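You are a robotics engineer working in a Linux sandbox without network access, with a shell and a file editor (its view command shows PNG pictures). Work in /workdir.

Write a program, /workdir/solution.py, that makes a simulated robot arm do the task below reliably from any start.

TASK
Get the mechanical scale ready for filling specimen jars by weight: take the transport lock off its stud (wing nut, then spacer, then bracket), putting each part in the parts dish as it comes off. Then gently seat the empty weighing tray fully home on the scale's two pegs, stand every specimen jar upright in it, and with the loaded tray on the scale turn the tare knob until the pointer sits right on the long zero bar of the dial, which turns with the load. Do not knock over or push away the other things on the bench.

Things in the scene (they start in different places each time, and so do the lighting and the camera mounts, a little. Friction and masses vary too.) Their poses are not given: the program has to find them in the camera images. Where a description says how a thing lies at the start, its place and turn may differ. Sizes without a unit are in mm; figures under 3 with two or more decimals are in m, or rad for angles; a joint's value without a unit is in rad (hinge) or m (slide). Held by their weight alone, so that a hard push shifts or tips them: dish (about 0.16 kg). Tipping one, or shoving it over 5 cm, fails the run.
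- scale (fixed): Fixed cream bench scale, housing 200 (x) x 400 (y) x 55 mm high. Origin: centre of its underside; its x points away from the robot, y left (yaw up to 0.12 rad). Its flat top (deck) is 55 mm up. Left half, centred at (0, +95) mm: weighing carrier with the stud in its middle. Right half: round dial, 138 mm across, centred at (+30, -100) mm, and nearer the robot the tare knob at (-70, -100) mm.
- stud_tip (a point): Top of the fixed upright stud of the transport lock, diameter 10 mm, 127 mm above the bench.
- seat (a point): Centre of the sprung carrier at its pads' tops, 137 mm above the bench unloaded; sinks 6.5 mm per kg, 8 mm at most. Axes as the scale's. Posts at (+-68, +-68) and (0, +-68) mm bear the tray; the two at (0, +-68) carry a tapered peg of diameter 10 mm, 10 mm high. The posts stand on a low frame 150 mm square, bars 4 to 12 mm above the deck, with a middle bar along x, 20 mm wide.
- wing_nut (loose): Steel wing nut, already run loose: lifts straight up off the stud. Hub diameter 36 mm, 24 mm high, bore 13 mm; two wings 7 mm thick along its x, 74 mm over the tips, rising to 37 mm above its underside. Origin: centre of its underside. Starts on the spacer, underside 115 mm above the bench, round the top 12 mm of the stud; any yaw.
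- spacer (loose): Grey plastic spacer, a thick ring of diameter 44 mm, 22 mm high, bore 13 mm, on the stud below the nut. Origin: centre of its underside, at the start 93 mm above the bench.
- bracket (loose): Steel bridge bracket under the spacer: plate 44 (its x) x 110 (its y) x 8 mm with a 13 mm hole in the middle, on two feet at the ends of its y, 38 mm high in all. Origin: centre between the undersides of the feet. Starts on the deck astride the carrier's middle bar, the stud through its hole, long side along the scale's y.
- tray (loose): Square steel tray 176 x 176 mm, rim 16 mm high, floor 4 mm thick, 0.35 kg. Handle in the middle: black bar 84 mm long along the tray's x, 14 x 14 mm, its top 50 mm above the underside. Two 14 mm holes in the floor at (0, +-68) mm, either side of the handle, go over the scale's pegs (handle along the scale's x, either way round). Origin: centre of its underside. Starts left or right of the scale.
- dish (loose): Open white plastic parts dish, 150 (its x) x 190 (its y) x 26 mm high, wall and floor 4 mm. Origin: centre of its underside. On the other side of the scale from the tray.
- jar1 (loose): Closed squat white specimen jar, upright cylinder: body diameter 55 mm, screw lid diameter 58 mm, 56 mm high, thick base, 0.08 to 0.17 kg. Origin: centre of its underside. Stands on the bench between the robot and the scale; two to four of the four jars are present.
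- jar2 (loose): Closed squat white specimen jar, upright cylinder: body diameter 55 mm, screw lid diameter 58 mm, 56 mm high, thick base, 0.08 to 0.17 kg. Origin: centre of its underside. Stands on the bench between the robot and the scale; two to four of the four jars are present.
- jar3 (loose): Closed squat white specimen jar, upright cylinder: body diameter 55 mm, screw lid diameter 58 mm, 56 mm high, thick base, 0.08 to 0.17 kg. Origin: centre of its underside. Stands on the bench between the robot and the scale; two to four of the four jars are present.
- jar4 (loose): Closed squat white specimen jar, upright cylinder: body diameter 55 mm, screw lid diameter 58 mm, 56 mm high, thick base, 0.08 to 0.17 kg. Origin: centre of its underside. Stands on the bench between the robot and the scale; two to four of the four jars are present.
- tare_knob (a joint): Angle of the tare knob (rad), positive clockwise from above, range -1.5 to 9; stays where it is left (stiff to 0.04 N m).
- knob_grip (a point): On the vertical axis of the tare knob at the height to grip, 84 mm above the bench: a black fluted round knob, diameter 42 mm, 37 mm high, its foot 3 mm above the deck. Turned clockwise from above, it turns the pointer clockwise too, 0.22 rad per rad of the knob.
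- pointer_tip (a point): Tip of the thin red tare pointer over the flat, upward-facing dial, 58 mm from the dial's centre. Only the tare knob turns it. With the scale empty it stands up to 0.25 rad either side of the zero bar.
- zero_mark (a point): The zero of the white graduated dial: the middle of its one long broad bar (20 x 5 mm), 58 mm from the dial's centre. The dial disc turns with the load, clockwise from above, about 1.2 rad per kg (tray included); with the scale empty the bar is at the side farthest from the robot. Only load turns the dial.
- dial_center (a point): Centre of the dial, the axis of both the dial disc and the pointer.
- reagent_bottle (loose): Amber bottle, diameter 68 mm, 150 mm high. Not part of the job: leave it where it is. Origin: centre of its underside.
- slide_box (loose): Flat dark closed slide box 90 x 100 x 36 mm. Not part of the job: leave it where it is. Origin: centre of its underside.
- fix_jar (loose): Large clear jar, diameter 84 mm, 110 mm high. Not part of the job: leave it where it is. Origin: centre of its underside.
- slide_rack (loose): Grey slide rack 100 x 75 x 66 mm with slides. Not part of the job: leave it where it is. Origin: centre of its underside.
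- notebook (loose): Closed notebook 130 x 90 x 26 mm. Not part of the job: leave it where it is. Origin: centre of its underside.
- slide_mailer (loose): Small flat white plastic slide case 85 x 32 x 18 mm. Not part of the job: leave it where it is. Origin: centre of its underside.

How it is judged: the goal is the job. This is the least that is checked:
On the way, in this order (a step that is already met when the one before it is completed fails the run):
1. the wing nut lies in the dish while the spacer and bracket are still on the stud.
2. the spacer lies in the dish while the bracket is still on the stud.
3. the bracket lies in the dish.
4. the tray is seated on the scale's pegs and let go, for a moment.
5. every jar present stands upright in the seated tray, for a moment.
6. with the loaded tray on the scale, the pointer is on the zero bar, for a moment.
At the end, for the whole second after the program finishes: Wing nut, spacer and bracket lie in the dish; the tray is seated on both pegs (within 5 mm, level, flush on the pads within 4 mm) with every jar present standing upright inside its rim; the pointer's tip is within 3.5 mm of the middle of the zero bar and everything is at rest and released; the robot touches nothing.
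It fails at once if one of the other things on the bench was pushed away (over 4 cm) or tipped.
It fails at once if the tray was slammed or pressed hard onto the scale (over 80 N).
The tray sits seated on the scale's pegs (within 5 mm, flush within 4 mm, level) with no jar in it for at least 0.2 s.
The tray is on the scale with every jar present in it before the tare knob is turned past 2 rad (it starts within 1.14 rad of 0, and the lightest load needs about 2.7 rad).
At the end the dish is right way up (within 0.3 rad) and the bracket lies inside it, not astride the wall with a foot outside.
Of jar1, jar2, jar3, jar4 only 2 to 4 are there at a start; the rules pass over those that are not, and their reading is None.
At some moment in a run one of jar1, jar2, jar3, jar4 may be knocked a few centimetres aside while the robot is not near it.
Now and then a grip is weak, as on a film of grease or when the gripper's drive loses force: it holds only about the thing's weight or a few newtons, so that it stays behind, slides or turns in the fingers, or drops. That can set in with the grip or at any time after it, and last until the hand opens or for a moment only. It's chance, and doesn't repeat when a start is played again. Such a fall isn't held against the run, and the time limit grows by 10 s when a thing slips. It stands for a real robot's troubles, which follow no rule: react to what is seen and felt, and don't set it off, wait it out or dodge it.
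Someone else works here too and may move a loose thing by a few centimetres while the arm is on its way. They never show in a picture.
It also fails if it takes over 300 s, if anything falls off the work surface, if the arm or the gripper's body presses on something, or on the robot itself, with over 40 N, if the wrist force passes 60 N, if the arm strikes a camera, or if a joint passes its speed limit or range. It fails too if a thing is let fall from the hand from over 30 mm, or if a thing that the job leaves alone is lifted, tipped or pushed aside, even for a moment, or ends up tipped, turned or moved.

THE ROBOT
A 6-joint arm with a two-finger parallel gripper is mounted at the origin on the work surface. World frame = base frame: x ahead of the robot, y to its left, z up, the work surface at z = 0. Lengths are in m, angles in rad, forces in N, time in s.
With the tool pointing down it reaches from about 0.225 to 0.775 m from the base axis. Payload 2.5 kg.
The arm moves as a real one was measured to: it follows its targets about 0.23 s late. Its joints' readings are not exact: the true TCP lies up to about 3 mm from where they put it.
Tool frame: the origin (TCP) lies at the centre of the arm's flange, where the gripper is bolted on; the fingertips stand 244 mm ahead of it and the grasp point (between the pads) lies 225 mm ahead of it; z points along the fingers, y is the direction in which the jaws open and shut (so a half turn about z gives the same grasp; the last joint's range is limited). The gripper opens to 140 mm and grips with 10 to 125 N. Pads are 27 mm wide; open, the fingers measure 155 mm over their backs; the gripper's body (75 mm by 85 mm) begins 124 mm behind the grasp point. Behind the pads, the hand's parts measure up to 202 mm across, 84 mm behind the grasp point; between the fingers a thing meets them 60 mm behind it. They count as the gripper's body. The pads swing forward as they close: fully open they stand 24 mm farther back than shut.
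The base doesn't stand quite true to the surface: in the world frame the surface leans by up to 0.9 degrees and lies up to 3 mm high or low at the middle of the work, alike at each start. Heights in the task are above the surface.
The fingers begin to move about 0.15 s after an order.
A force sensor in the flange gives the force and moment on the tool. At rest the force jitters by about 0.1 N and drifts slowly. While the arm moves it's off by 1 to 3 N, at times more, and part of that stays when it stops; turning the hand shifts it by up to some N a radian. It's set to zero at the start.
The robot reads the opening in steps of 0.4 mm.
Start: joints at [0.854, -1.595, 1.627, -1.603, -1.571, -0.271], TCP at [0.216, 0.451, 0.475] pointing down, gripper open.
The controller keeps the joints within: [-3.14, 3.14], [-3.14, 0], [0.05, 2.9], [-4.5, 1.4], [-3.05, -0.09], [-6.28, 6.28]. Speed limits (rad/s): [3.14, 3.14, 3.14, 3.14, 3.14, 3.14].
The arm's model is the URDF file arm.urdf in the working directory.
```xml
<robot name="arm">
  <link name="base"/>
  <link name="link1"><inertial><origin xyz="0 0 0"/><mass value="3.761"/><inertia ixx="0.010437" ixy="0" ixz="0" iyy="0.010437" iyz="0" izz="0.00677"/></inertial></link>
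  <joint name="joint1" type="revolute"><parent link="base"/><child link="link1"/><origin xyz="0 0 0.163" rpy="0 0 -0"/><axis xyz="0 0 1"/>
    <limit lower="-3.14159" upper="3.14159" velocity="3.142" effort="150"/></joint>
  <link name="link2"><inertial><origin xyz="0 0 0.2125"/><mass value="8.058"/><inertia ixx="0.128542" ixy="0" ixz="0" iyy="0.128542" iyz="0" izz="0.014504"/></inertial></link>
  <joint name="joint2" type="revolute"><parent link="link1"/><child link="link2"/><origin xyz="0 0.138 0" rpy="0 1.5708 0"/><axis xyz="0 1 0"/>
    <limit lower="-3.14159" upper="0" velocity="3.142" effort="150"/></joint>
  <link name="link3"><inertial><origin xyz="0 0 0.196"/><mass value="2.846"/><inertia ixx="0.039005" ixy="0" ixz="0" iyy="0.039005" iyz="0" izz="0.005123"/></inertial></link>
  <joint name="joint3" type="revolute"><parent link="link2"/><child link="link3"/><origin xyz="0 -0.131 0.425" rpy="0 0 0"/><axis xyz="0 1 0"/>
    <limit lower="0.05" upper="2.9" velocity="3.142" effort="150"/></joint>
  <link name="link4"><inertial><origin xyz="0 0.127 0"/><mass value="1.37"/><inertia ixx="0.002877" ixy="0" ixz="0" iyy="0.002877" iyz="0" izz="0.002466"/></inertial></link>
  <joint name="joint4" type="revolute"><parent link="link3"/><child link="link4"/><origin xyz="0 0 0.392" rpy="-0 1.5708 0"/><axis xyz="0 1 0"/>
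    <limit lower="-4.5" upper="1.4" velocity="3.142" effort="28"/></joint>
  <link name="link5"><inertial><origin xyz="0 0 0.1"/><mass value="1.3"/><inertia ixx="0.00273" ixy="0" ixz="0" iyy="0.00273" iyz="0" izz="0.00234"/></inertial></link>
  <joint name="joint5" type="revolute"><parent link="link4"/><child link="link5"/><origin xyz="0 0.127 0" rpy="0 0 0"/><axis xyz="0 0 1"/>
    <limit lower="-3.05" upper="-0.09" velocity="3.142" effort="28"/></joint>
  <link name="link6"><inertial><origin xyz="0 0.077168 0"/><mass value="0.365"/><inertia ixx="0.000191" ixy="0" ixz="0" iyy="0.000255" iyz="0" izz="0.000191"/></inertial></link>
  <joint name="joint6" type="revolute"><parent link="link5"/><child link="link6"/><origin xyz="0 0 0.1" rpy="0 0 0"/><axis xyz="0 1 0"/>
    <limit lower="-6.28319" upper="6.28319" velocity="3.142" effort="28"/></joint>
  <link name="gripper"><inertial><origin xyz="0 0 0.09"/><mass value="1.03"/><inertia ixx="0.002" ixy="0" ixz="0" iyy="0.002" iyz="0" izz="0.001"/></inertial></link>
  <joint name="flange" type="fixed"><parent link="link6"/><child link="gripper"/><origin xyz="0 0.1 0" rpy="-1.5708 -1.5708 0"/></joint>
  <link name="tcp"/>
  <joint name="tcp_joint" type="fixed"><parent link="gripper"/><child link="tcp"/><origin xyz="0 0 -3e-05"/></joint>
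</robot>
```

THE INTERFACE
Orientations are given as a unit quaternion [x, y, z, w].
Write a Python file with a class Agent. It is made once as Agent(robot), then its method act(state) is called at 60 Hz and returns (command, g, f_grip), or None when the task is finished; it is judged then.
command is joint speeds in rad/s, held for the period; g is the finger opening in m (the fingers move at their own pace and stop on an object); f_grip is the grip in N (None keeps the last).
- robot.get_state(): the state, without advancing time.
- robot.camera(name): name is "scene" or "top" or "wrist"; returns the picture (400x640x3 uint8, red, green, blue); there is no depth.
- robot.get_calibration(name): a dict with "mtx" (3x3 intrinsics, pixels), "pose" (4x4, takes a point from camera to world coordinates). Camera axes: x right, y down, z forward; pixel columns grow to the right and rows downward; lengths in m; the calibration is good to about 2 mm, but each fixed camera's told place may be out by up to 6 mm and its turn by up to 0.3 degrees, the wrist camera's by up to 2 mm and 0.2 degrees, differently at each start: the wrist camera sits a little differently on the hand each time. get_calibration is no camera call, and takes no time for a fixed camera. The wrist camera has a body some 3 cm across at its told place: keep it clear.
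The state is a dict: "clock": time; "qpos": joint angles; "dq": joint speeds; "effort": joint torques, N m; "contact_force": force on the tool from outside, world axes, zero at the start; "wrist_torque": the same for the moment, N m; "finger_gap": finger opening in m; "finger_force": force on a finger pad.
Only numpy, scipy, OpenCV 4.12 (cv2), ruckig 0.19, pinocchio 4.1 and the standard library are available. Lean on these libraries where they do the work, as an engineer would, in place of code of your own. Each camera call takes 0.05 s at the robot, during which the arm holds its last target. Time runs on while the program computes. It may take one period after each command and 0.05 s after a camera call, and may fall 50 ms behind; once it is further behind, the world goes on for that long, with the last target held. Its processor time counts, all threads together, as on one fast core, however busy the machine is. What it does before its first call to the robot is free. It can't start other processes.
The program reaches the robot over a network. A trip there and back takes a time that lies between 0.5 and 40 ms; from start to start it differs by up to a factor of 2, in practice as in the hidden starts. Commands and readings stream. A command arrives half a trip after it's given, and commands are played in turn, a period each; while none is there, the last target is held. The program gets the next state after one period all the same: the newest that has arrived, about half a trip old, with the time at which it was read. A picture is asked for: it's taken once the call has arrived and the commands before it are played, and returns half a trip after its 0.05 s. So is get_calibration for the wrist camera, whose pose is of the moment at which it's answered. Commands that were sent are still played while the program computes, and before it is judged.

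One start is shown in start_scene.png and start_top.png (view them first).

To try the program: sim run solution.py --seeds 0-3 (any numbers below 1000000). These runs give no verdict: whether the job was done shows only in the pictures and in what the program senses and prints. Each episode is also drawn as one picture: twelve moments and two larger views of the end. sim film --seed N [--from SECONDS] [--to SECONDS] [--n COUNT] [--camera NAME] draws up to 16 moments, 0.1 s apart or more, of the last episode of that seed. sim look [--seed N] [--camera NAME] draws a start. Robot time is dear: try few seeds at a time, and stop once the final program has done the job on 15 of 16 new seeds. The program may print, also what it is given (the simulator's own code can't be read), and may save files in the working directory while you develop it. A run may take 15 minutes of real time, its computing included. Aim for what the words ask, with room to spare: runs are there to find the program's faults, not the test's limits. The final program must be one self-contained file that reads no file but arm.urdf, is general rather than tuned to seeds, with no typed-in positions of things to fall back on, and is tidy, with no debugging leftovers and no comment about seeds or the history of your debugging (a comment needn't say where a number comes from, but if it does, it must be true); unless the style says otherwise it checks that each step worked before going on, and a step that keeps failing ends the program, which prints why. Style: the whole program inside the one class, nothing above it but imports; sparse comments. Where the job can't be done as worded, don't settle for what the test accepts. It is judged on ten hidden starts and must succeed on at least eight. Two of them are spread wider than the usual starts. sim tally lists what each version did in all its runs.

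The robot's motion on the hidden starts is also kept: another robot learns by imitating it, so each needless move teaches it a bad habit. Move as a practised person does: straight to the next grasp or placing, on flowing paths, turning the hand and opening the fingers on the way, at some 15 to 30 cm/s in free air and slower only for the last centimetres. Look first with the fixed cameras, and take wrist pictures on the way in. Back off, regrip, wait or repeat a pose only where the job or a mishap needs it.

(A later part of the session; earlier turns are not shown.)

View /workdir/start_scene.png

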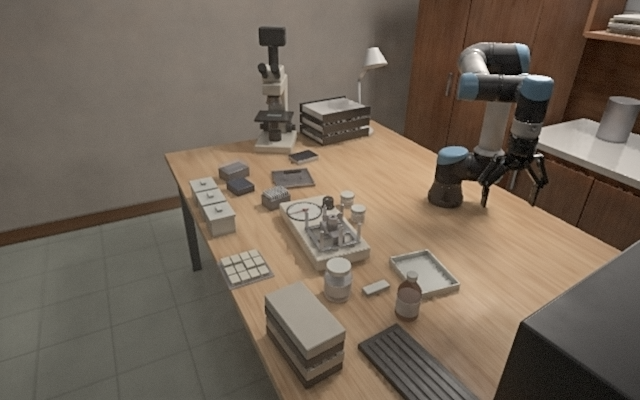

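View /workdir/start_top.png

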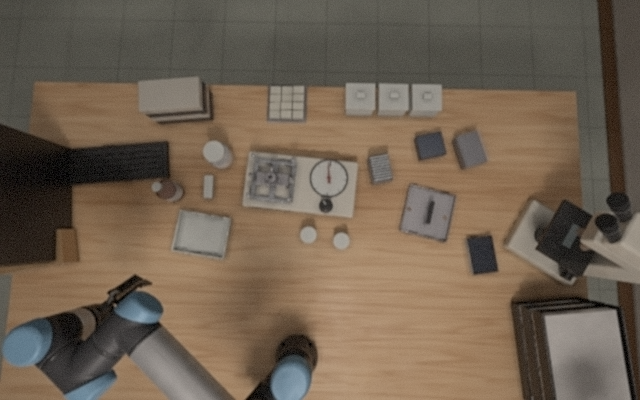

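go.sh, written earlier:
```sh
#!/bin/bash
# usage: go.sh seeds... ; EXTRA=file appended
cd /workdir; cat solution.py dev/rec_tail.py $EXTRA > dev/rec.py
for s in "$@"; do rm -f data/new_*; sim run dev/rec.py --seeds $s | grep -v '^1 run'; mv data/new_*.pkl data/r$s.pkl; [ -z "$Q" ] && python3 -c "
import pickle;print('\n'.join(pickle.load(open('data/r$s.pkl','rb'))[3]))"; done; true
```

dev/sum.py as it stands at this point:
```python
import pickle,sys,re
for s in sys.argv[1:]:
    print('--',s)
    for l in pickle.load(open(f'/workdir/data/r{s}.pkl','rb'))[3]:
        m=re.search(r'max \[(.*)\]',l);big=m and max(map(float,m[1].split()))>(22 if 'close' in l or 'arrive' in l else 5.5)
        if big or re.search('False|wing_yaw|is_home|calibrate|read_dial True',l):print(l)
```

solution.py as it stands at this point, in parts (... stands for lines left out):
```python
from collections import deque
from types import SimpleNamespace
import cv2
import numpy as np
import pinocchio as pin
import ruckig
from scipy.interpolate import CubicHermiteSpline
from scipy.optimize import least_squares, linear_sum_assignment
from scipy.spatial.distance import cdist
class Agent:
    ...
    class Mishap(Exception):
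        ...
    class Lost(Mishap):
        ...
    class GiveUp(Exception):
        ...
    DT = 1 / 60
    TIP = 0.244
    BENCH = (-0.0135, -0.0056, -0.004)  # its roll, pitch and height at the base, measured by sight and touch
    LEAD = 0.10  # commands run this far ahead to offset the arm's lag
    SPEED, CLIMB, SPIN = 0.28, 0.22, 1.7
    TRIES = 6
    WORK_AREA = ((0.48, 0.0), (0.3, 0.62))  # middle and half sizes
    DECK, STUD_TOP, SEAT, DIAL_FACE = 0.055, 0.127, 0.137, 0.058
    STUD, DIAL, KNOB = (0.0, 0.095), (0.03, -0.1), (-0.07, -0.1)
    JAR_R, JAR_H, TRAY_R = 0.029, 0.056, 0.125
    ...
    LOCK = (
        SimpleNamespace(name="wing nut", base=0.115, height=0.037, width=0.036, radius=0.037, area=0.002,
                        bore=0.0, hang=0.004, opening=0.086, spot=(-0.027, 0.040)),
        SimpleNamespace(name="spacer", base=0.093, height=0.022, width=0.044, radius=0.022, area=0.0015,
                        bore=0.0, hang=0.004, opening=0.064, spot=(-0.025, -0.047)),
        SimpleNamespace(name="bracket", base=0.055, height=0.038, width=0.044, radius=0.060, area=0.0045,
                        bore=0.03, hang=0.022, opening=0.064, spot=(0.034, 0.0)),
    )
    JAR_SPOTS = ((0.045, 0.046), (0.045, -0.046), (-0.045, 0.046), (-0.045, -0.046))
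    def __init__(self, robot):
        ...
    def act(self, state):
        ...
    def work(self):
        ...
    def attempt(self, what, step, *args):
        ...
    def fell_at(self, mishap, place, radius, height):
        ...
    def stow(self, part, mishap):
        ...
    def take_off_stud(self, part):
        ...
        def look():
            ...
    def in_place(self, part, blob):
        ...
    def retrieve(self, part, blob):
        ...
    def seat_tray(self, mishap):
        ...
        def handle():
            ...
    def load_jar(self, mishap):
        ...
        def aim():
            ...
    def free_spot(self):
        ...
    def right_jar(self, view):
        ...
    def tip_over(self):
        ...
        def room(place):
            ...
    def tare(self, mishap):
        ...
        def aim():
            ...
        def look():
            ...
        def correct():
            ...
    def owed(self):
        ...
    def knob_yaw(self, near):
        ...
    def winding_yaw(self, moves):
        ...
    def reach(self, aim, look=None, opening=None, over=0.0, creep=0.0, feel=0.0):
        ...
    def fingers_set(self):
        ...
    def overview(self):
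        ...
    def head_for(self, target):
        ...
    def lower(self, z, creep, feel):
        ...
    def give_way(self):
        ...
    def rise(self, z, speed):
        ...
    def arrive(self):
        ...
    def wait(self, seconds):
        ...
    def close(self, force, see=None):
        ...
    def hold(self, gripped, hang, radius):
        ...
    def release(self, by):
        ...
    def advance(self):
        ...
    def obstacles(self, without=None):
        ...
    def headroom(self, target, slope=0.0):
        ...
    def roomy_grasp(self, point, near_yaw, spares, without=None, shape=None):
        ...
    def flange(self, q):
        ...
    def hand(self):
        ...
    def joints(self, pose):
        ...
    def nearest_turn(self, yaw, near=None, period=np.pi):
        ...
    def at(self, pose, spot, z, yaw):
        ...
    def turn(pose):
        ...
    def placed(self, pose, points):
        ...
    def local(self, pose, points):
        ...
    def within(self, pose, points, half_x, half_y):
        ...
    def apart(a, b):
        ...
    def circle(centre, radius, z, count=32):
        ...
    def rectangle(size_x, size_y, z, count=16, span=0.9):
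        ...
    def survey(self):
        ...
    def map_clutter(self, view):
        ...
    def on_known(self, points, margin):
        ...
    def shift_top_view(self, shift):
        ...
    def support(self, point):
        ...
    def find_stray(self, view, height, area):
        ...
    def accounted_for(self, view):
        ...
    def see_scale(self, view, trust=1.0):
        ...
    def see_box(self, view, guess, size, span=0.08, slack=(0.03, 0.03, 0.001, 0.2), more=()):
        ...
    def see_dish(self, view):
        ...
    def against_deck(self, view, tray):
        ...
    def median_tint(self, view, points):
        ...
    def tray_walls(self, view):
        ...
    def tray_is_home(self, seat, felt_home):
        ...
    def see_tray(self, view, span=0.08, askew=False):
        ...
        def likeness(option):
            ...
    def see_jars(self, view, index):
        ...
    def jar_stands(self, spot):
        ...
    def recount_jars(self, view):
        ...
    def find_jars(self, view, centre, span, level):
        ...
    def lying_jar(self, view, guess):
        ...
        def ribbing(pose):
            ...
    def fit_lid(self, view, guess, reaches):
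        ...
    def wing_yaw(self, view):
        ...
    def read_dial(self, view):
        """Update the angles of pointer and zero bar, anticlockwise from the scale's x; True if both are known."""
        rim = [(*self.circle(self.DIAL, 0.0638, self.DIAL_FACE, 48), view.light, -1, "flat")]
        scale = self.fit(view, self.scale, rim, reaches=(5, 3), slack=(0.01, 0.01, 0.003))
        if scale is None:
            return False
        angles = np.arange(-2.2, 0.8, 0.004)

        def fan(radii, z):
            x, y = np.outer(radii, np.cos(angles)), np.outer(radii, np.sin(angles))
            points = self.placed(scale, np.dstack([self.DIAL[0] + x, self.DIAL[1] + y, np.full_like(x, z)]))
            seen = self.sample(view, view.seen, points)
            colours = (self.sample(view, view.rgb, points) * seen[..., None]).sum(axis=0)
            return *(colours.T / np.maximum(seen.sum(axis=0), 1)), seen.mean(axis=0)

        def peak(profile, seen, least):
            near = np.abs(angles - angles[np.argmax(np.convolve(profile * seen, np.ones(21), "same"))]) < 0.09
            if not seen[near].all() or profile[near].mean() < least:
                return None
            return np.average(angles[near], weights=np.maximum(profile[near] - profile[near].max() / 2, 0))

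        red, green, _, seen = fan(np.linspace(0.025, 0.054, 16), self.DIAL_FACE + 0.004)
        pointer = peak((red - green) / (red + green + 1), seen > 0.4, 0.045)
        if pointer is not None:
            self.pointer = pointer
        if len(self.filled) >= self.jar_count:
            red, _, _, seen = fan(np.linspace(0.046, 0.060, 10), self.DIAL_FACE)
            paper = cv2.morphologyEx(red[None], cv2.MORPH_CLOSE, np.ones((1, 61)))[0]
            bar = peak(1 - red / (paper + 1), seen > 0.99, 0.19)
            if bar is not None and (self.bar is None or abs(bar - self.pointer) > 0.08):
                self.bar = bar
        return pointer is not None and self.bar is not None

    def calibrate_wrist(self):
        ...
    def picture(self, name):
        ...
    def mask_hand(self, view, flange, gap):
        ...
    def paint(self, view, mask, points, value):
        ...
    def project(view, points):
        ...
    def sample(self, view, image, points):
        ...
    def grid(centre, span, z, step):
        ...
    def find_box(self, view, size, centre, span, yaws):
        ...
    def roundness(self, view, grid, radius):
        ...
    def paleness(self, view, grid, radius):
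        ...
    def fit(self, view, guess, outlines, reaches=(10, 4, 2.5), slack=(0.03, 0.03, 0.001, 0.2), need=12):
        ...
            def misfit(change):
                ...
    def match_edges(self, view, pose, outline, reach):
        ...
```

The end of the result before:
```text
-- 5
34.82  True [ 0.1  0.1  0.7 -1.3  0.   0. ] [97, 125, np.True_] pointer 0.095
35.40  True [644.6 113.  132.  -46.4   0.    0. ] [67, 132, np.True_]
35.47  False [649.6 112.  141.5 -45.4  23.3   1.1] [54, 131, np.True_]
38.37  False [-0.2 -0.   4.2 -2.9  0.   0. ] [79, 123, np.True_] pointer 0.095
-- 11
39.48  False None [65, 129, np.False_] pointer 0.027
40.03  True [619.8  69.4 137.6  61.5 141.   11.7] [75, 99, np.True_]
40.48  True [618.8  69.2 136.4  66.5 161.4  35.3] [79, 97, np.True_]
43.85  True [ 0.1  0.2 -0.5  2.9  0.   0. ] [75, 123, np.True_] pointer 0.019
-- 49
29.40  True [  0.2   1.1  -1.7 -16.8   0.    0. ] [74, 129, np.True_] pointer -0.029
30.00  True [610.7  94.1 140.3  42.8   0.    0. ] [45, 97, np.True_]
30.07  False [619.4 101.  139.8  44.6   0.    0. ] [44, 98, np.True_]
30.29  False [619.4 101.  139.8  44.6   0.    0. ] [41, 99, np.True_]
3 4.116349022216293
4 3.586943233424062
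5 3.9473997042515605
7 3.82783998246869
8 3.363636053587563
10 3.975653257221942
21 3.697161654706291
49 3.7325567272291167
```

```bash
cd /workdir; sed -i 's/self.DIAL_FACE + 0.004)/self.DIAL_FACE + 0.0038)/' solution.py; wc -l solution.py; awk 'length>120{print FILENAME": "FNR}' solution.py; sed -n 1,505p solution.py
```

```bash
cd /workdir; sed -i "s/'False|wing_yaw/'False|see_tray|wing_yaw/" dev/sum.py; Q=1 dev/go.sh 49 43 38 32; python3 dev/sum.py 49 43 38 32
```

```text
1114 solution.py
solution.py: 542
solution.py: 708
solution.py: 738
from collections import deque
from types import SimpleNamespace

import cv2
import numpy as np
import pinocchio as pin
import ruckig
from scipy.interpolate import CubicHermiteSpline
from scipy.optimize import least_squares, linear_sum_assignment
from scipy.spatial.distance import cdist


class Agent:
    """Unlocks the scale, seats and loads the tray, then tares it.

    Poses are (x, y, z, yaw, pitch, roll) in the bench's frame; the hand's is that of
    its shut fingertips. The job is a generator that yields once a period.
    """

    class Mishap(Exception):
        """A step went wrong and may be tried again."""

    class Lost(Mishap):
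        """The thing carried has left the fingers."""

    class GiveUp(Exception):
        """The job cannot be finished."""

    DT = 1 / 60
    TIP = 0.244
    BENCH = (-0.0135, -0.0056, -0.004)  # its roll, pitch and height at the base, measured by sight and touch
    LEAD = 0.10  # commands run this far ahead to offset the arm's lag
    SPEED, CLIMB, SPIN = 0.28, 0.22, 1.7
    TRIES = 6
    WORK_AREA = ((0.48, 0.0), (0.3, 0.62))  # middle and half sizes

    DECK, STUD_TOP, SEAT, DIAL_FACE = 0.055, 0.127, 0.137, 0.058
    STUD, DIAL, KNOB = (0.0, 0.095), (0.03, -0.1), (-0.07, -0.1)
    JAR_R, JAR_H, TRAY_R = 0.029, 0.056, 0.125
    # base: its underside when on the stud; bore, hang: from there up to its hole and to the fingertips
    LOCK = (
        SimpleNamespace(name="wing nut", base=0.115, height=0.037, width=0.036, radius=0.037, area=0.002,
                        bore=0.0, hang=0.004, opening=0.086, spot=(-0.027, 0.040)),
        SimpleNamespace(name="spacer", base=0.093, height=0.022, width=0.044, radius=0.022, area=0.0015,
                        bore=0.0, hang=0.004, opening=0.064, spot=(-0.025, -0.047)),
        SimpleNamespace(name="bracket", base=0.055, height=0.038, width=0.044, radius=0.060, area=0.0045,
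                        bore=0.03, hang=0.022, opening=0.064, spot=(0.034, 0.0)),
    )
    JAR_SPOTS = ((0.045, 0.046), (0.045, -0.046), (-0.045, 0.046), (-0.045, -0.046))

    def __init__(self, robot):
        cv2.setNumThreads(1)
        self.robot = robot
        self.model = pin.buildModelFromUrdf("arm.urdf")
        self.data = self.model.createData()
        self.tcp = self.model.getFrameId("tcp")
        self.bench = pin.SE3(pin.rpy.rpyToMatrix(*self.BENCH[:2], 0.0), np.array([0, 0, self.BENCH[2]]))

        self.state = robot.get_state()
        self.q = np.array(self.state["qpos"])
        flange = self.flange(self.q)
        yaw = np.arctan2(flange[1, 0], flange[0, 0])
        self.pose = np.r_[flange[:3, 3] + self.TIP * flange[:3, 2], yaw, 0.0, 0.0]
        self.home, self.goal = self.pose.copy(), self.pose.copy()
        self.vel, self.acc = np.zeros(6), np.zeros(6)
        self.vmax = np.array([self.SPEED, self.SPEED, self.CLIMB, self.SPIN, 0.8, 0.8])
        self.planners = [(axes, ruckig.Ruckig(len(axes), self.DT), ruckig.InputParameter(len(axes)),
                          ruckig.OutputParameter(len(axes))) for axes in ([0, 1, 3, 4, 5], [2])]
        self.opening, self.grip, self.load = self.state["finger_gap"], 20.0, None
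        self.next_opening, self.last_held = self.opening, None
        self.forces, self.gaps = deque(maxlen=20), deque(maxlen=40)

        self.calibration = {name: robot.get_calibration(name) for name in ("top", "wrist")}
        self.mount = np.linalg.inv(self.bench.homogeneous @ flange) @ self.calibration["wrist"]["pose"]
        self.top_pose = self.bench.inverse().homogeneous @ self.calibration["top"]["pose"]
        self.scale = self.tray = self.dish = self.clutter = None
        self.first_view = self.first_dish = self.first_tray = self.deck_tint = None
        self.jars, self.filled, self.stowed, self.on_stud = [], [], [], list(self.LOCK)
        self.jar_count, self.pointer, self.bar = 0, 0.0, None
        self.job = self.work()

    def act(self, state):
        self.state = state
        self.forces.append(state["contact_force"])
        self.gaps.append((state["finger_gap"], self.opening))
        slipped = self.load and state["finger_gap"] < self.load.width - 0.002 and state["finger_force"] < 1.0
        if self.load and not slipped and state["finger_gap"] > 0.003:
            self.last_held = np.r_[self.hand() - [0, 0, self.load.hang], self.pose[3], 0.0, 0.0]
            self.load.unsure |= state["finger_force"] < 0.5 * self.grip
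        try:
            if self.load and state["finger_gap"] < 0.003:
                self.load = None
                self.job.throw(self.Lost("it slipped out of the fingers"))
            elif slipped:
                # The fingers are closing on air: do not come down on what has fallen.
                self.goal[2] = max(self.goal[2], self.hand()[2])
            else:
                next(self.job)
        except StopIteration:
            return None
        except self.GiveUp as why:
            print(f"Stopped: {why}")
            return None
        self.advance()
        q = self.joints(self.pose + self.LEAD * self.vel)
        speeds = (q - self.q) / self.DT
        speeds /= max(1.0, np.abs(speeds).max() / 2.5)
        self.q = self.q + speeds * self.DT
        return speeds, self.opening, self.grip

    # The job

    def work(self):
        self.survey()
        self.calibrate_wrist()
        for part in self.LOCK:
            yield from self.attempt(f"moving the {part.name} to the dish", self.stow, part)
            self.stowed.append(part)
        yield from self.attempt("seating the tray", self.seat_tray)
        for _ in range(2 * self.jar_count):
            if len(self.filled) < self.jar_count:
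                yield from self.attempt("loading a jar", self.load_jar)
        if len(self.filled) < self.jar_count:
            raise self.GiveUp("the jars do not stay upright in the tray")
        yield from self.attempt("taring", self.tare)
        self.goal[2], self.vmax[2] = self.headroom(self.pose) + 0.03, self.CLIMB
        yield from self.arrive()
        print("Done: lock in the dish, tray seated and loaded, pointer on zero.")

    def attempt(self, what, step, *args):
        """Run a step until it works, telling it of the mishap that ended its last try."""
        mishap = None
        for _ in range(self.TRIES):
            try:
                return (yield from step(*args, mishap))
            except self.Mishap as why:
                print(f"Mishap while {what}: {why}")
                mishap, self.goal = why, self.pose + 0.2 * self.vel
        yield from self.arrive()
        raise self.GiveUp(f"{what} failed {self.TRIES} times")

    def fell_at(self, mishap, place, radius, height):
        return (isinstance(mishap, self.Lost) and self.apart(self.last_held, place) < radius
                and self.last_held[2] < place[2] + height)

    def stow(self, part, mishap):
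        if self.fell_at(mishap, self.at(self.dish, part.spot, 0.0, 0.0), 0.005, 0.03):
            return
        stud = self.at(self.scale, self.STUD, self.STUD_TOP, 0.0)
        if self.fell_at(mishap, stud, 0.003, 0.02):
            self.on_stud.insert(0, part)
        elif self.load:
            yield from self.overview()
        elif part not in self.on_stud:
            view = yield from self.overview()
            self.see_tray(view)
            blob = self.find_stray(view, min(part.height, part.width), part.area)
            if blob is None and self.apart(self.last_held, stud) < 0.05:
                self.on_stud.insert(0, part)
            elif blob is None:
                raise self.GiveUp(f"the {part.name} is not to be found within reach")
            elif self.in_place(part, blob):
                return
            else:
                yield from self.retrieve(part, blob)
        if part in self.on_stud:
            yield from self.take_off_stud(part)
        turn = self.nearest_turn(self.dish[3] + np.pi / 2) - self.dish[3]
        yield from self.reach(lambda: self.at(self.dish, part.spot, 0.0035 + self.load.hang, self.dish[3] + turn),
                              lambda: self.see_dish(self.picture("wrist")))
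        turned = abs(self.state["finger_gap"] - self.load.width) > 0.004
        yield from self.release(0.010)
        if turned or self.hand()[2] > self.dish[2] + part.height + 0.008:
            raise self.Mishap("it was not set down squarely")

    def take_off_stud(self, part):
        is_nut = part is self.LOCK[0]
        yaw = self.pose[3] if is_nut else self.nearest_turn(self.scale[3] + np.pi / 2)
        before = self.scale

        def look():
            nonlocal yaw
            view = self.picture("wrist")
            found = self.see_scale(view)
            if found:
                yaw = self.nearest_turn(self.wing_yaw(view), yaw)
            return found

        yield from self.reach(lambda: self.at(self.scale, self.STUD, part.base + part.hang, yaw),
                              look if is_nut else None, part.opening)
        self.shift_top_view(self.scale[:2] - before[:2])
        gap = yield from self.close(15.0, lambda view: self.see_scale(view, trust=0.7 if is_nut else 0.35))
        if gap < 0.015:
            self.on_stud.remove(part)
            self.last_held = self.pose.copy()
        yield from self.hold(abs(gap - part.width) < 0.006, part.hang, part.radius)
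        self.on_stud.remove(part)
        yield from self.rise(self.pose[2] + self.STUD_TOP - part.base - part.bore, 0.12)

    def in_place(self, part, blob):
        near_spot = self.apart(self.local(self.dish, blob.mean(axis=0)), part.spot) < 0.02
        return self.within(self.dish, blob, 0.075, 0.095).mean() > 0.97 and (near_spot or part is self.LOCK[2])

    def retrieve(self, part, blob):
        middle = blob.mean(axis=0)
        place = np.r_[middle[:2], self.support(middle) + 0.005, 0.0, 0.0, 0.0]
        place[3], opening = self.roomy_grasp(place, self.pose[3], (0.03, 0.02, 0.01), shape=blob)
        yield from self.reach(lambda: place, opening=opening, feel=0.016)
        gap = yield from self.close(20.0)
        yield from self.hold(gap > 0.004, self.pose[2] - place[2] + 0.005, part.radius)
        self.load.unsure = True

    def seat_tray(self, mishap):
        seat = self.at(self.scale, self.STUD, self.SEAT - 0.0023, self.scale[3])
        hang = 0.022
        if self.fell_at(mishap, seat, 0.05, 0.1):
            yield from self.wait(0.3)
            if self.tray_is_home(seat, False):
                return
        elif self.fell_at(mishap, self.tray, 0.02, 0.15):
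            self.tray[:2] = self.last_held[:2]
        elif mishap and self.apart(self.tray, seat) > 0.05:
            view = yield from self.overview()
            if isinstance(mishap, self.Lost):
                self.tray = self.last_held * [1, 1, 0, 1, 1, 1]
                self.tray[2] = self.support(self.tray[:3]) - 0.004
            self.see_tray(view, span=0.14)
        yaw = self.nearest_turn(self.tray[3])

        def handle():
            grip = self.at(self.tray, (0, 0), hang, self.nearest_turn(self.tray[3], yaw))
            grip[4:] = np.clip(self.tray[4:], -0.5, 0.5) * np.cos(grip[3] - self.tray[3])
            return grip

        yield from self.reach(handle, lambda: self.see_tray(self.picture("wrist"), askew=bool(mishap)), 0.05)
        gap = yield from self.close(50.0, None if mishap else self.see_tray)
        yield from self.hold(abs(gap - 0.014) < 0.006, hang, self.TRAY_R)
        yaw = self.nearest_turn(seat[3])
        off_middle = np.clip(self.local(self.pose, self.tray[:3])[0], -0.003, 0.003) * np.cos(yaw - seat[3])
        yield from self.reach(lambda: self.at(seat, (-off_middle, 0), hang, yaw), creep=0.006)
        felt_home = self.pose[2] < seat[2] + hang + 0.004 and not self.load.unsure
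        yield from self.release(0.03)
        if not self.tray_is_home(seat, felt_home):
            raise self.Mishap("it is not fully home on the pegs")

    def load_jar(self, mishap):
        hang = 0.028
        spot = self.free_spot()
        if self.fell_at(mishap, self.at(self.tray, spot, 0.0, 0.0), 0.01, 0.04):
            yield from self.reach(lambda: self.at(self.tray, spot, 0.09, self.goal[3]), opening=0.08)
            if self.jar_stands(spot):
                return self.filled.append(spot)
        if isinstance(mishap, self.Lost) and self.last_held[2] < 0.05:
            self.jars.append(self.last_held * [1, 1, 0, 0, 0, 0])
        elif mishap or not self.jars:
            view = yield from self.overview()
            self.recount_jars(view)
            if len(self.filled) >= self.jar_count:
                return
            if len(self.jars) + len(self.filled) < self.jar_count:
                yield from self.right_jar(view)
            spot = self.free_spot()

        index = int(np.argmin([self.apart(jar, self.pose) - 10 * jar[2] for jar in self.jars]))
        moves_left = 2 * (self.jar_count - len(self.filled))
        yaw = self.winding_yaw(moves_left + 1)

        def aim():
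            nonlocal yaw
            jar = self.jars[index]
            yaw, self.next_opening = self.roomy_grasp(self.at(jar, (0, 0), hang, 0.0), yaw, (0.024, 0.010), jar)
            return self.at(jar, (0, 0), hang, yaw)

        yield from self.reach(aim, lambda: self.see_jars(self.picture("wrist"), index))
        gap = yield from self.close(20.0)
        yield from self.hold(0.052 < gap < 0.061, hang, self.JAR_R)
        del self.jars[index]
        if gap < 0.055:
            yield from self.tip_over()
            raise self.Mishap("it stood on its lid and now lies on its side")

        place = self.at(self.tray, spot, 0.003 + hang - 0.0008 * len(self.filled), 0.0)
        place[3], _ = self.roomy_grasp(place, self.winding_yaw(moves_left), (0.012,))
        yield from self.reach(lambda: place)
        yield from self.release(0.013)
        if not self.jar_stands(spot):
            raise self.Mishap("it does not stand in the tray")
        self.filled.append(spot)

    def free_spot(self):
        return next(spot for spot in self.JAR_SPOTS if spot not in self.filled)

    def right_jar(self, view):
        """Pick up a jar that lies on its side and stand it on a free patch of the bench."""
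        blob = self.find_stray(view, self.JAR_H, 2 * self.JAR_R * self.JAR_H)
        if blob is None:
            raise self.Mishap("a jar is not to be found within reach")
        jar = np.r_[blob.mean(axis=0), self.pose[3], 0.0, 0.0]
        jar[2] = self.support(jar[:3]) + 0.028
        yield from self.reach(lambda: self.at(jar, (0, 0), 0.075, jar[3]), opening=0.085)
        jar = self.lying_jar(self.picture("wrist"), jar)
        yaw = self.nearest_turn(jar[3], np.clip(self.pose[3], -1.5, 1.5), 2 * np.pi)
        yield from self.reach(lambda: self.at(jar, (0, 0), -0.014, yaw), over=jar[2] + 0.04)
        gap = yield from self.close(30.0)
        yield from self.hold(0.05 < gap < 0.064, 0.02, 0.04)
        place = yield from self.tip_over()
        self.jars.append(place)
        yield from self.reach(lambda: self.at(place, (0, 0), 0.13, self.goal[3]))

    def tip_over(self):
        """Set the jar in hand down a quarter turn over, with the hand nearly flat and square to the arm."""
        bearings = np.linspace(-0.9, 0.3, 13)
        places = [np.r_[0.355 * np.cos(bearing), 0.355 * np.sin(bearing), 0.031, bearing - 1.05, -1.25, 0.0]
                  for bearing in bearings]
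        obstacles = self.obstacles()[:, :2]

        def room(place):
            hand = place[:2] - np.outer(np.linspace(0, 0.2, 9), [np.cos(place[3]), np.sin(place[3])])
            return cdist(hand, obstacles).min()

        place = max(places, key=room)
        place[3] = self.nearest_turn(place[3], np.clip(self.pose[3], -1.5, 1.5), 2 * np.pi)
        yield from self.reach(lambda: self.at(place * [1, 1, 0, 0, 0, 0], (0, 0), 0.12, place[3]))
        yield from self.reach(lambda: place, over=0.1)
        yield from self.release(0.04)
        yield from self.rise(0.09, self.CLIMB)
        return place * [1, 1, 0, 0, 0, 0]

    def tare(self, mishap):
        yaw = self.pose[3]

        def aim():
            nonlocal yaw
            yaw = self.knob_yaw(yaw)
            return self.at(self.scale, self.KNOB, 0.072, yaw)

        def look():
            view = self.picture("wrist")
            self.see_scale(view, trust=0.6)
            self.read_dial(view)
            return True

        yield from self.reach(aim, look, 0.062)
        gap = yield from self.close(15.0)
        yield from self.hold(abs(gap - 0.042) < 0.006, 0.0, 0.0)
        end = self.pose[3] - self.owed()
        lowest, highest = np.clip([end - 1.0, end + 1.0], self.q[0] - 6.2, self.q[0] + 6.2)
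        self.goal[3] = np.clip(end, lowest, highest)

        def correct():
            view = self.picture("wrist")
            if seen := self.read_dial(view):
                self.goal[3] = np.clip(view.yaw - self.owed(), lowest, highest)
            return seen

        for still_to_turn in (0.8, 0.3):
            while abs(self.goal[3] - self.pose[3]) > still_to_turn:
                self.give_way()
                yield
            if correct():
                break
        for _ in range(3):
            yield from self.arrive()
            if not correct() or abs(self.owed()) < 0.06:
                break
        self.goal[3] = self.pose[3]
        self.pointer -= 0.22 * self.owed()
        yield from self.release(0.02)
        if not self.read_dial(self.picture("wrist")) or abs(self.owed()) > 0.12:
            raise self.Mishap("the pointer is not seen on the zero bar")

    def owed(self):
        """Clockwise turn of the knob still needed; until the bar is seen, that for jars of middling weight."""
        bar = -1.2 * (0.35 + 0.125 * self.jar_count) if self.bar is None else self.bar
        return (self.pointer - bar) / 0.22

    def knob_yaw(self, near):
        """Nearest grip on the knob from which one sweep ends with the camera facing the dial."""
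        base = self.joints(self.at(self.scale, self.KNOB, 0.1, self.pose[3]))[0]
        facing = np.arange(-1.1, 0.46, 0.05) if self.bar is None else np.arange(-1.5, 0.71, 0.05)
        ends = self.scale[3] + np.add.outer(2 * np.pi * np.arange(-1, 2), facing).ravel()
        starts = ends[np.abs(ends - base) < 5.6] + self.owed()
        starts = starts[np.abs(starts - base) < 6.1]
        return starts[np.argmin(np.abs(starts - near))]

    def winding_yaw(self, moves):
        """Spread winding the wrist up for the knob over the moves that are left."""
        return self.pose[3] + (self.knob_yaw(self.pose[3]) - self.pose[3]) / moves

    # Moves

    def reach(self, aim, look=None, opening=None, over=0.0, creep=0.0, feel=0.0):
        """Arc over whatever is in the way and come down on aim(), which look() refines en route."""
        self.next_opening = opening or self.opening
        target = aim()
        self.vmax[2] = self.CLIMB
        cruise = self.goal[2] = max(self.headroom(target) + 0.02, self.pose[2], target[2])
        while self.pose[2] < self.headroom(target, slope=0.6):
            self.goal[2] = max(cruise, self.headroom(target) + 0.005)
            yield
        looks, misses = (2 if look else 0), 0
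        while True:
            self.opening = self.next_opening
            self.head_for(target)
            left = self.apart(target, self.pose) + 0.06 * np.abs(target[3:] - self.pose[3:]).max()
            floor = max(self.headroom(target) + 0.008, target[2], over)
            self.goal[2] = floor if left < 0.02 + 1.2 * (cruise - floor) else max(cruise, floor)
            if self.load or self.fingers_set():
                if looks == 0 and left < 0.004:
                    return (yield from self.lower(target[2], creep, feel))
                if looks == 2 and left < 0.12:
                    look()
                    looks, target = 1, aim()
                elif looks == 1 and left < 0.005 and self.pose[2] < floor + 0.04:
                    found, before = look(), target
                    target = aim()
                    if found and self.apart(target, before) < 0.01:
                        looks = 0
                    elif (misses := misses + 1) > 2:
                        raise self.Mishap("the wrist camera does not find what it is after")
                    elif not found:
                        yield from self.wait(0.15)
            yield

    def fingers_set(self):
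        stalled = len(self.gaps) == self.gaps.maxlen and np.ptp(self.gaps, axis=0).max() < 0.001
        return stalled or abs(self.state["finger_gap"] - self.opening) < 0.004

    def overview(self):
        """Draw back to where the top camera sees the whole bench."""
        yield from self.reach(lambda: np.r_[self.home[:3], np.clip(self.goal[3], -3.3, 3.3), 0.0, 0.0])
        yield from self.wait(0.15)
        view = self.picture("top")
        self.see_dish(view)
        self.jars = self.find_jars(view, *self.WORK_AREA, 0.0)
        return view

    def head_for(self, target):
        way = np.abs(target[:2] - self.pose[:2])
        if self.apart(target, self.goal) > 0.02:
            self.vmax[:2] = self.SPEED * np.maximum(way / max(np.linalg.norm(way), 1e-6), 0.3)
        self.goal[[0, 1, 3, 4, 5]] = target[[0, 1, 3, 4, 5]]

    def lower(self, z, creep, feel):
        """Descend to z, stopping on contact; empty fingers may only meet something within feel of z."""
        if self.load and self.load.unsure:
            feel = 0.016
        free = np.median(self.forces, axis=0)[2]
        lag, gain, slowest = (6, 3.2, 0.025) if self.load or feel else (3, 4.0, 0.06)
        while lag:
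            # The goal leads by the braking distance of the wanted speed.
            speed = np.clip(gain * (self.pose[2] - z - creep - feel), slowest, 0.07 if feel else self.CLIMB)
            self.goal[2] = max(z, min(self.goal[2], self.pose[2] - speed ** 1.5 / 3 - speed * self.DT))
            if self.state["contact_force"][2] - free > 8.0:
                self.pose[2] = self.goal[2] = self.hand()[2] - 0.04 * self.vel[2]
                self.vel[2] = self.acc[2] = 0.0
                if not self.load and self.pose[2] > z + feel:
                    pads = np.outer([-1, 1], [0, self.opening / 2 + 0.004, 0])
                    self.clutter = np.vstack([self.clutter, self.placed(self.pose, pads)])
                    raise self.Mishap("the fingers met something on the way down")
                return (yield from self.wait(0.1))
            if self.load and self.load.radius == self.TRAY_R:
                self.give_way()
            lag -= self.pose[2] - z < 0.0005
            yield

    def give_way(self):
        """Yield to a sideways push on the fingers, which the moment shows with less drift than the force."""
        push = np.cross([0, 0, 1], self.state["wrist_torque"])[:2] / self.TIP
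        self.goal[:2] += 1.5e-4 * self.DT * (push - np.clip(push, -2, 2))

    def rise(self, z, speed):
        self.goal[2], self.vmax[2] = z + 0.02, speed
        while self.pose[2] < z:
            yield

    def arrive(self):
        while np.abs(self.goal - self.pose).max() > 1e-4:
            yield
        yield from self.wait(0.2)

    def wait(self, seconds):
        for _ in range(round(seconds / self.DT)):
            yield

    def close(self, force, see=None):
        """Shut the fingers and return their gap; see gets a steady picture from before they move."""
        self.opening, self.grip = 0.0, force
        yield from self.wait(0.1)
        if see:
            see(self.picture("wrist"))
        yield from self.wait(0.2)
        for _ in range(90):
            if np.ptp(np.array(self.gaps)[-5:, 0]) < 0.0005:
                break
            yield
        return self.state["finger_gap"]

    def hold(self, gripped, hang, radius):
        gap = self.state["finger_gap"]
        if not gripped:
            yield from self.release(0.02)
            raise self.Mishap(f"the fingers closed to {gap * 1000:.0f} mm")
        self.load = SimpleNamespace(width=gap, hang=hang, radius=radius, unsure=False)
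```

```text
seed 49: ran (58.49 s, 0.34 s of it while the program computed)
  peaks (forces smoothed over 0.04 s; joint_speed as a share of its limit): {'wrist_N': 20.48, 'joint_speed': 0.54}; upsets: ['dish was moved 26 mm at 5.5 s']
  printed:
    Mishap while loading a jar: it slipped out of the fingers
    Done: lock in the dish, tray seated and loaded, pointer on zero.
seed 49 drawn, picture: /workdir/pics/film_19_49.png
seed 43: ran (60.28 s, 0.37 s of it while the program computed)
  peaks (forces smoothed over 0.04 s; joint_speed as a share of its limit): {'wrist_N': 34.83, 'joint_speed': 0.56}; upsets: ['jar3 knocked at 36.2 s']
  printed:
    Mishap while moving the bracket to the dish: it slipped out of the fingers
    Done: lock in the dish, tray seated and loaded, pointer on zero.
seed 43 drawn, picture: /workdir/pics/film_20_43.png
seed 38: ran (59.48 s, 0.37 s of it while the program computed)
  peaks (forces smoothed over 0.04 s; joint_speed as a share of its limit): {'wrist_N': 12.02, 'joint_speed': 0.54}; upsets: ['dish was moved 34 mm at 6.4 s']
  printed:
    Done: lock in the dish, tray seated and loaded, pointer on zero.
seed 38 drawn, picture: /workdir/pics/film_21_38.png
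seed 32: ran (67.79 s, 0.4 s of it while the program computed)
  peaks (forces smoothed over 0.04 s; joint_speed as a share of its limit): {'wrist_N': 11.17, 'joint_speed': 0.54}; upsets: ['jar4 knocked at 25.4 s']
  printed:
    Done: lock in the dish, tray seated and loaded, pointer on zero.
seed 32 drawn, picture: /workdir/pics/film_22_32.png
-- 49
0.00 see_tray True [ 351.9 -311.8    0.1  789.3    0.     0. ] 16ms
0.00 calibrate_wrist [ 80.6 -20.7  20.1] 19ms
2.03 wing_yaw 1.3962634015954636 19ms
2.60 wing_yaw 1.3962634015954636 12ms
23.75 see_tray False [ 354.7 -310.6    0.1  789.3    0.     0. ] 12ms
24.27 see_tray True [ 353.7 -314.7   -0.6  807.4    0.     0. ] 16ms
25.28 see_tray True [ 354.1 -312.9   -1.3  803.6    0.     0. ] 20ms
29.32 read_dial False -0.027 0.000 4ms
29.32 tray_is_home True [618.7 101.1 134.   40.6   0.    0. ] 22ms
38.62 see_jars False [ 457.8 -206.8    0. ] [503.  300.9   0. ] 4ms
51.63 read_dial True -0.028 -0.823 4ms
52.31 read_dial True -0.028 -0.810 4ms
53.31   close 0.041097 at [554.2 -97.3  71.6] yaw -1.99 gap 41.1 ff 16.5 dF [-9.6  3.2 12.1] max [18.9  6.6 23.9]
55.17 read_dial True -0.614 -0.810 4ms
56.04 read_dial True -0.800 -0.810 6ms
56.27 read_dial True -0.807 -0.810 7ms
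-- 43
0.00 see_tray True [ 447.5  356.2   -0.  2616.    -0.     0. ] 16ms
0.00 calibrate_wrist [ 79.9 -20.2  20.1] 12ms
2.11 wing_yaw 2.443460952792061 12ms
3.31 wing_yaw 3.001966313430247 16ms
19.44   rise None at [624.7  67.5 102.8] yaw 1.66 gap 8.4 ff 20.9 dF [  3.5  -1.9 -38.6] max [ 3.5  1.9 38.6]
27.62 see_tray True [ 450.7  355.3   -0.1 2614.1    0.     0. ] 20ms
28.13 see_tray True [ 451.   354.8   -0.3 2622.7    0.     0. ] 16ms
28.92 see_tray True [ 451.2  353.8   -0.5 2617.8    0.     0. ] 16ms
32.53 read_dial False 0.204 0.000 4ms
32.53 tray_is_home True [626.2  66.4 131.4  93.3   0.    0. ] 17ms
52.28 read_dial True 0.215 -0.930 4ms
52.98 read_dial True 0.196 -0.932 4ms
56.84 read_dial True -0.714 -0.946 3ms
57.81 read_dial True -0.939 -0.946 4ms
58.04 read_dial True -0.941 -0.946 0ms
-- 38
0.00 see_tray True [ 500.8  396.5    0.  1854.4   -0.     0. ] 16ms
0.00 calibrate_wrist [ 82.3 -20.4  20.2] 17ms
2.10 wing_yaw 2.8623399732707004 16ms
3.35 wing_yaw 2.8623399732707004 12ms
27.82 see_tray True [ 496.3  397.4    0.2 1863.9    0.     0. ] 20ms
28.38 see_tray True [ 498.3  394.1    0.6 1861.9    0.     0. ] 16ms
29.19 see_tray True [ 498.2  394.     0.2 1860.8    0.     0. ] 20ms
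33.15 read_dial False -0.172 0.000 4ms
33.15 tray_is_home True [622.6  79.1 132.7  42.    0.    0. ] 16ms
33.97 see_jars False [464.9 109.2   0. ] [ 422.9 -236.4   -0. ] [457.8 227.3   0. ] 7ms
46.87 see_jars False [ 422.9 -236.4   -0. ] 8ms
52.95 see_scale False [626.6 -14.1  -0.2  36.9   0.    0. ] yaw 1.97 5ms
52.95 read_dial False -0.172 0.000 4ms
53.62 read_dial False -0.172 0.000 4ms
56.29 read_dial True -0.667 -0.805 3ms
57.01 read_dial True -0.812 -0.805 4ms
57.24 read_dial True -0.813 -0.805 4ms
-- 32
0.00 see_tray True [ 478.2  496.1   -0.1 2815.3   -0.     0. ] 16ms
0.00 calibrate_wrist [ 81.4 -19.7  20.3] 15ms
2.00 wing_yaw 2.792526803190927 16ms
3.28 wing_yaw 2.792526803190927 12ms
28.25 see_tray True [ 477.7  488.     0.1 2827.3    0.     0. ] 16ms
28.75 see_tray True [ 478.9  485.3    0.1 2828.7    0.     0. ] 20ms
29.53 see_tray True [ 478.6  483.4    0.4 2826.1    0.     0. ] 16ms
33.72 read_dial False 0.182 0.000 0ms
33.72 tray_is_home True [616.7 100.4 135.6 -44.1   0.    0. ] 15ms
59.49 read_dial False 0.196 0.000 4ms
60.19 read_dial True 0.180 -1.056 7ms
64.31 read_dial True -0.836 -1.068 4ms
65.28 read_dial True -1.057 -1.068 4ms
65.52 read_dial True -1.057 -1.068 3ms
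```

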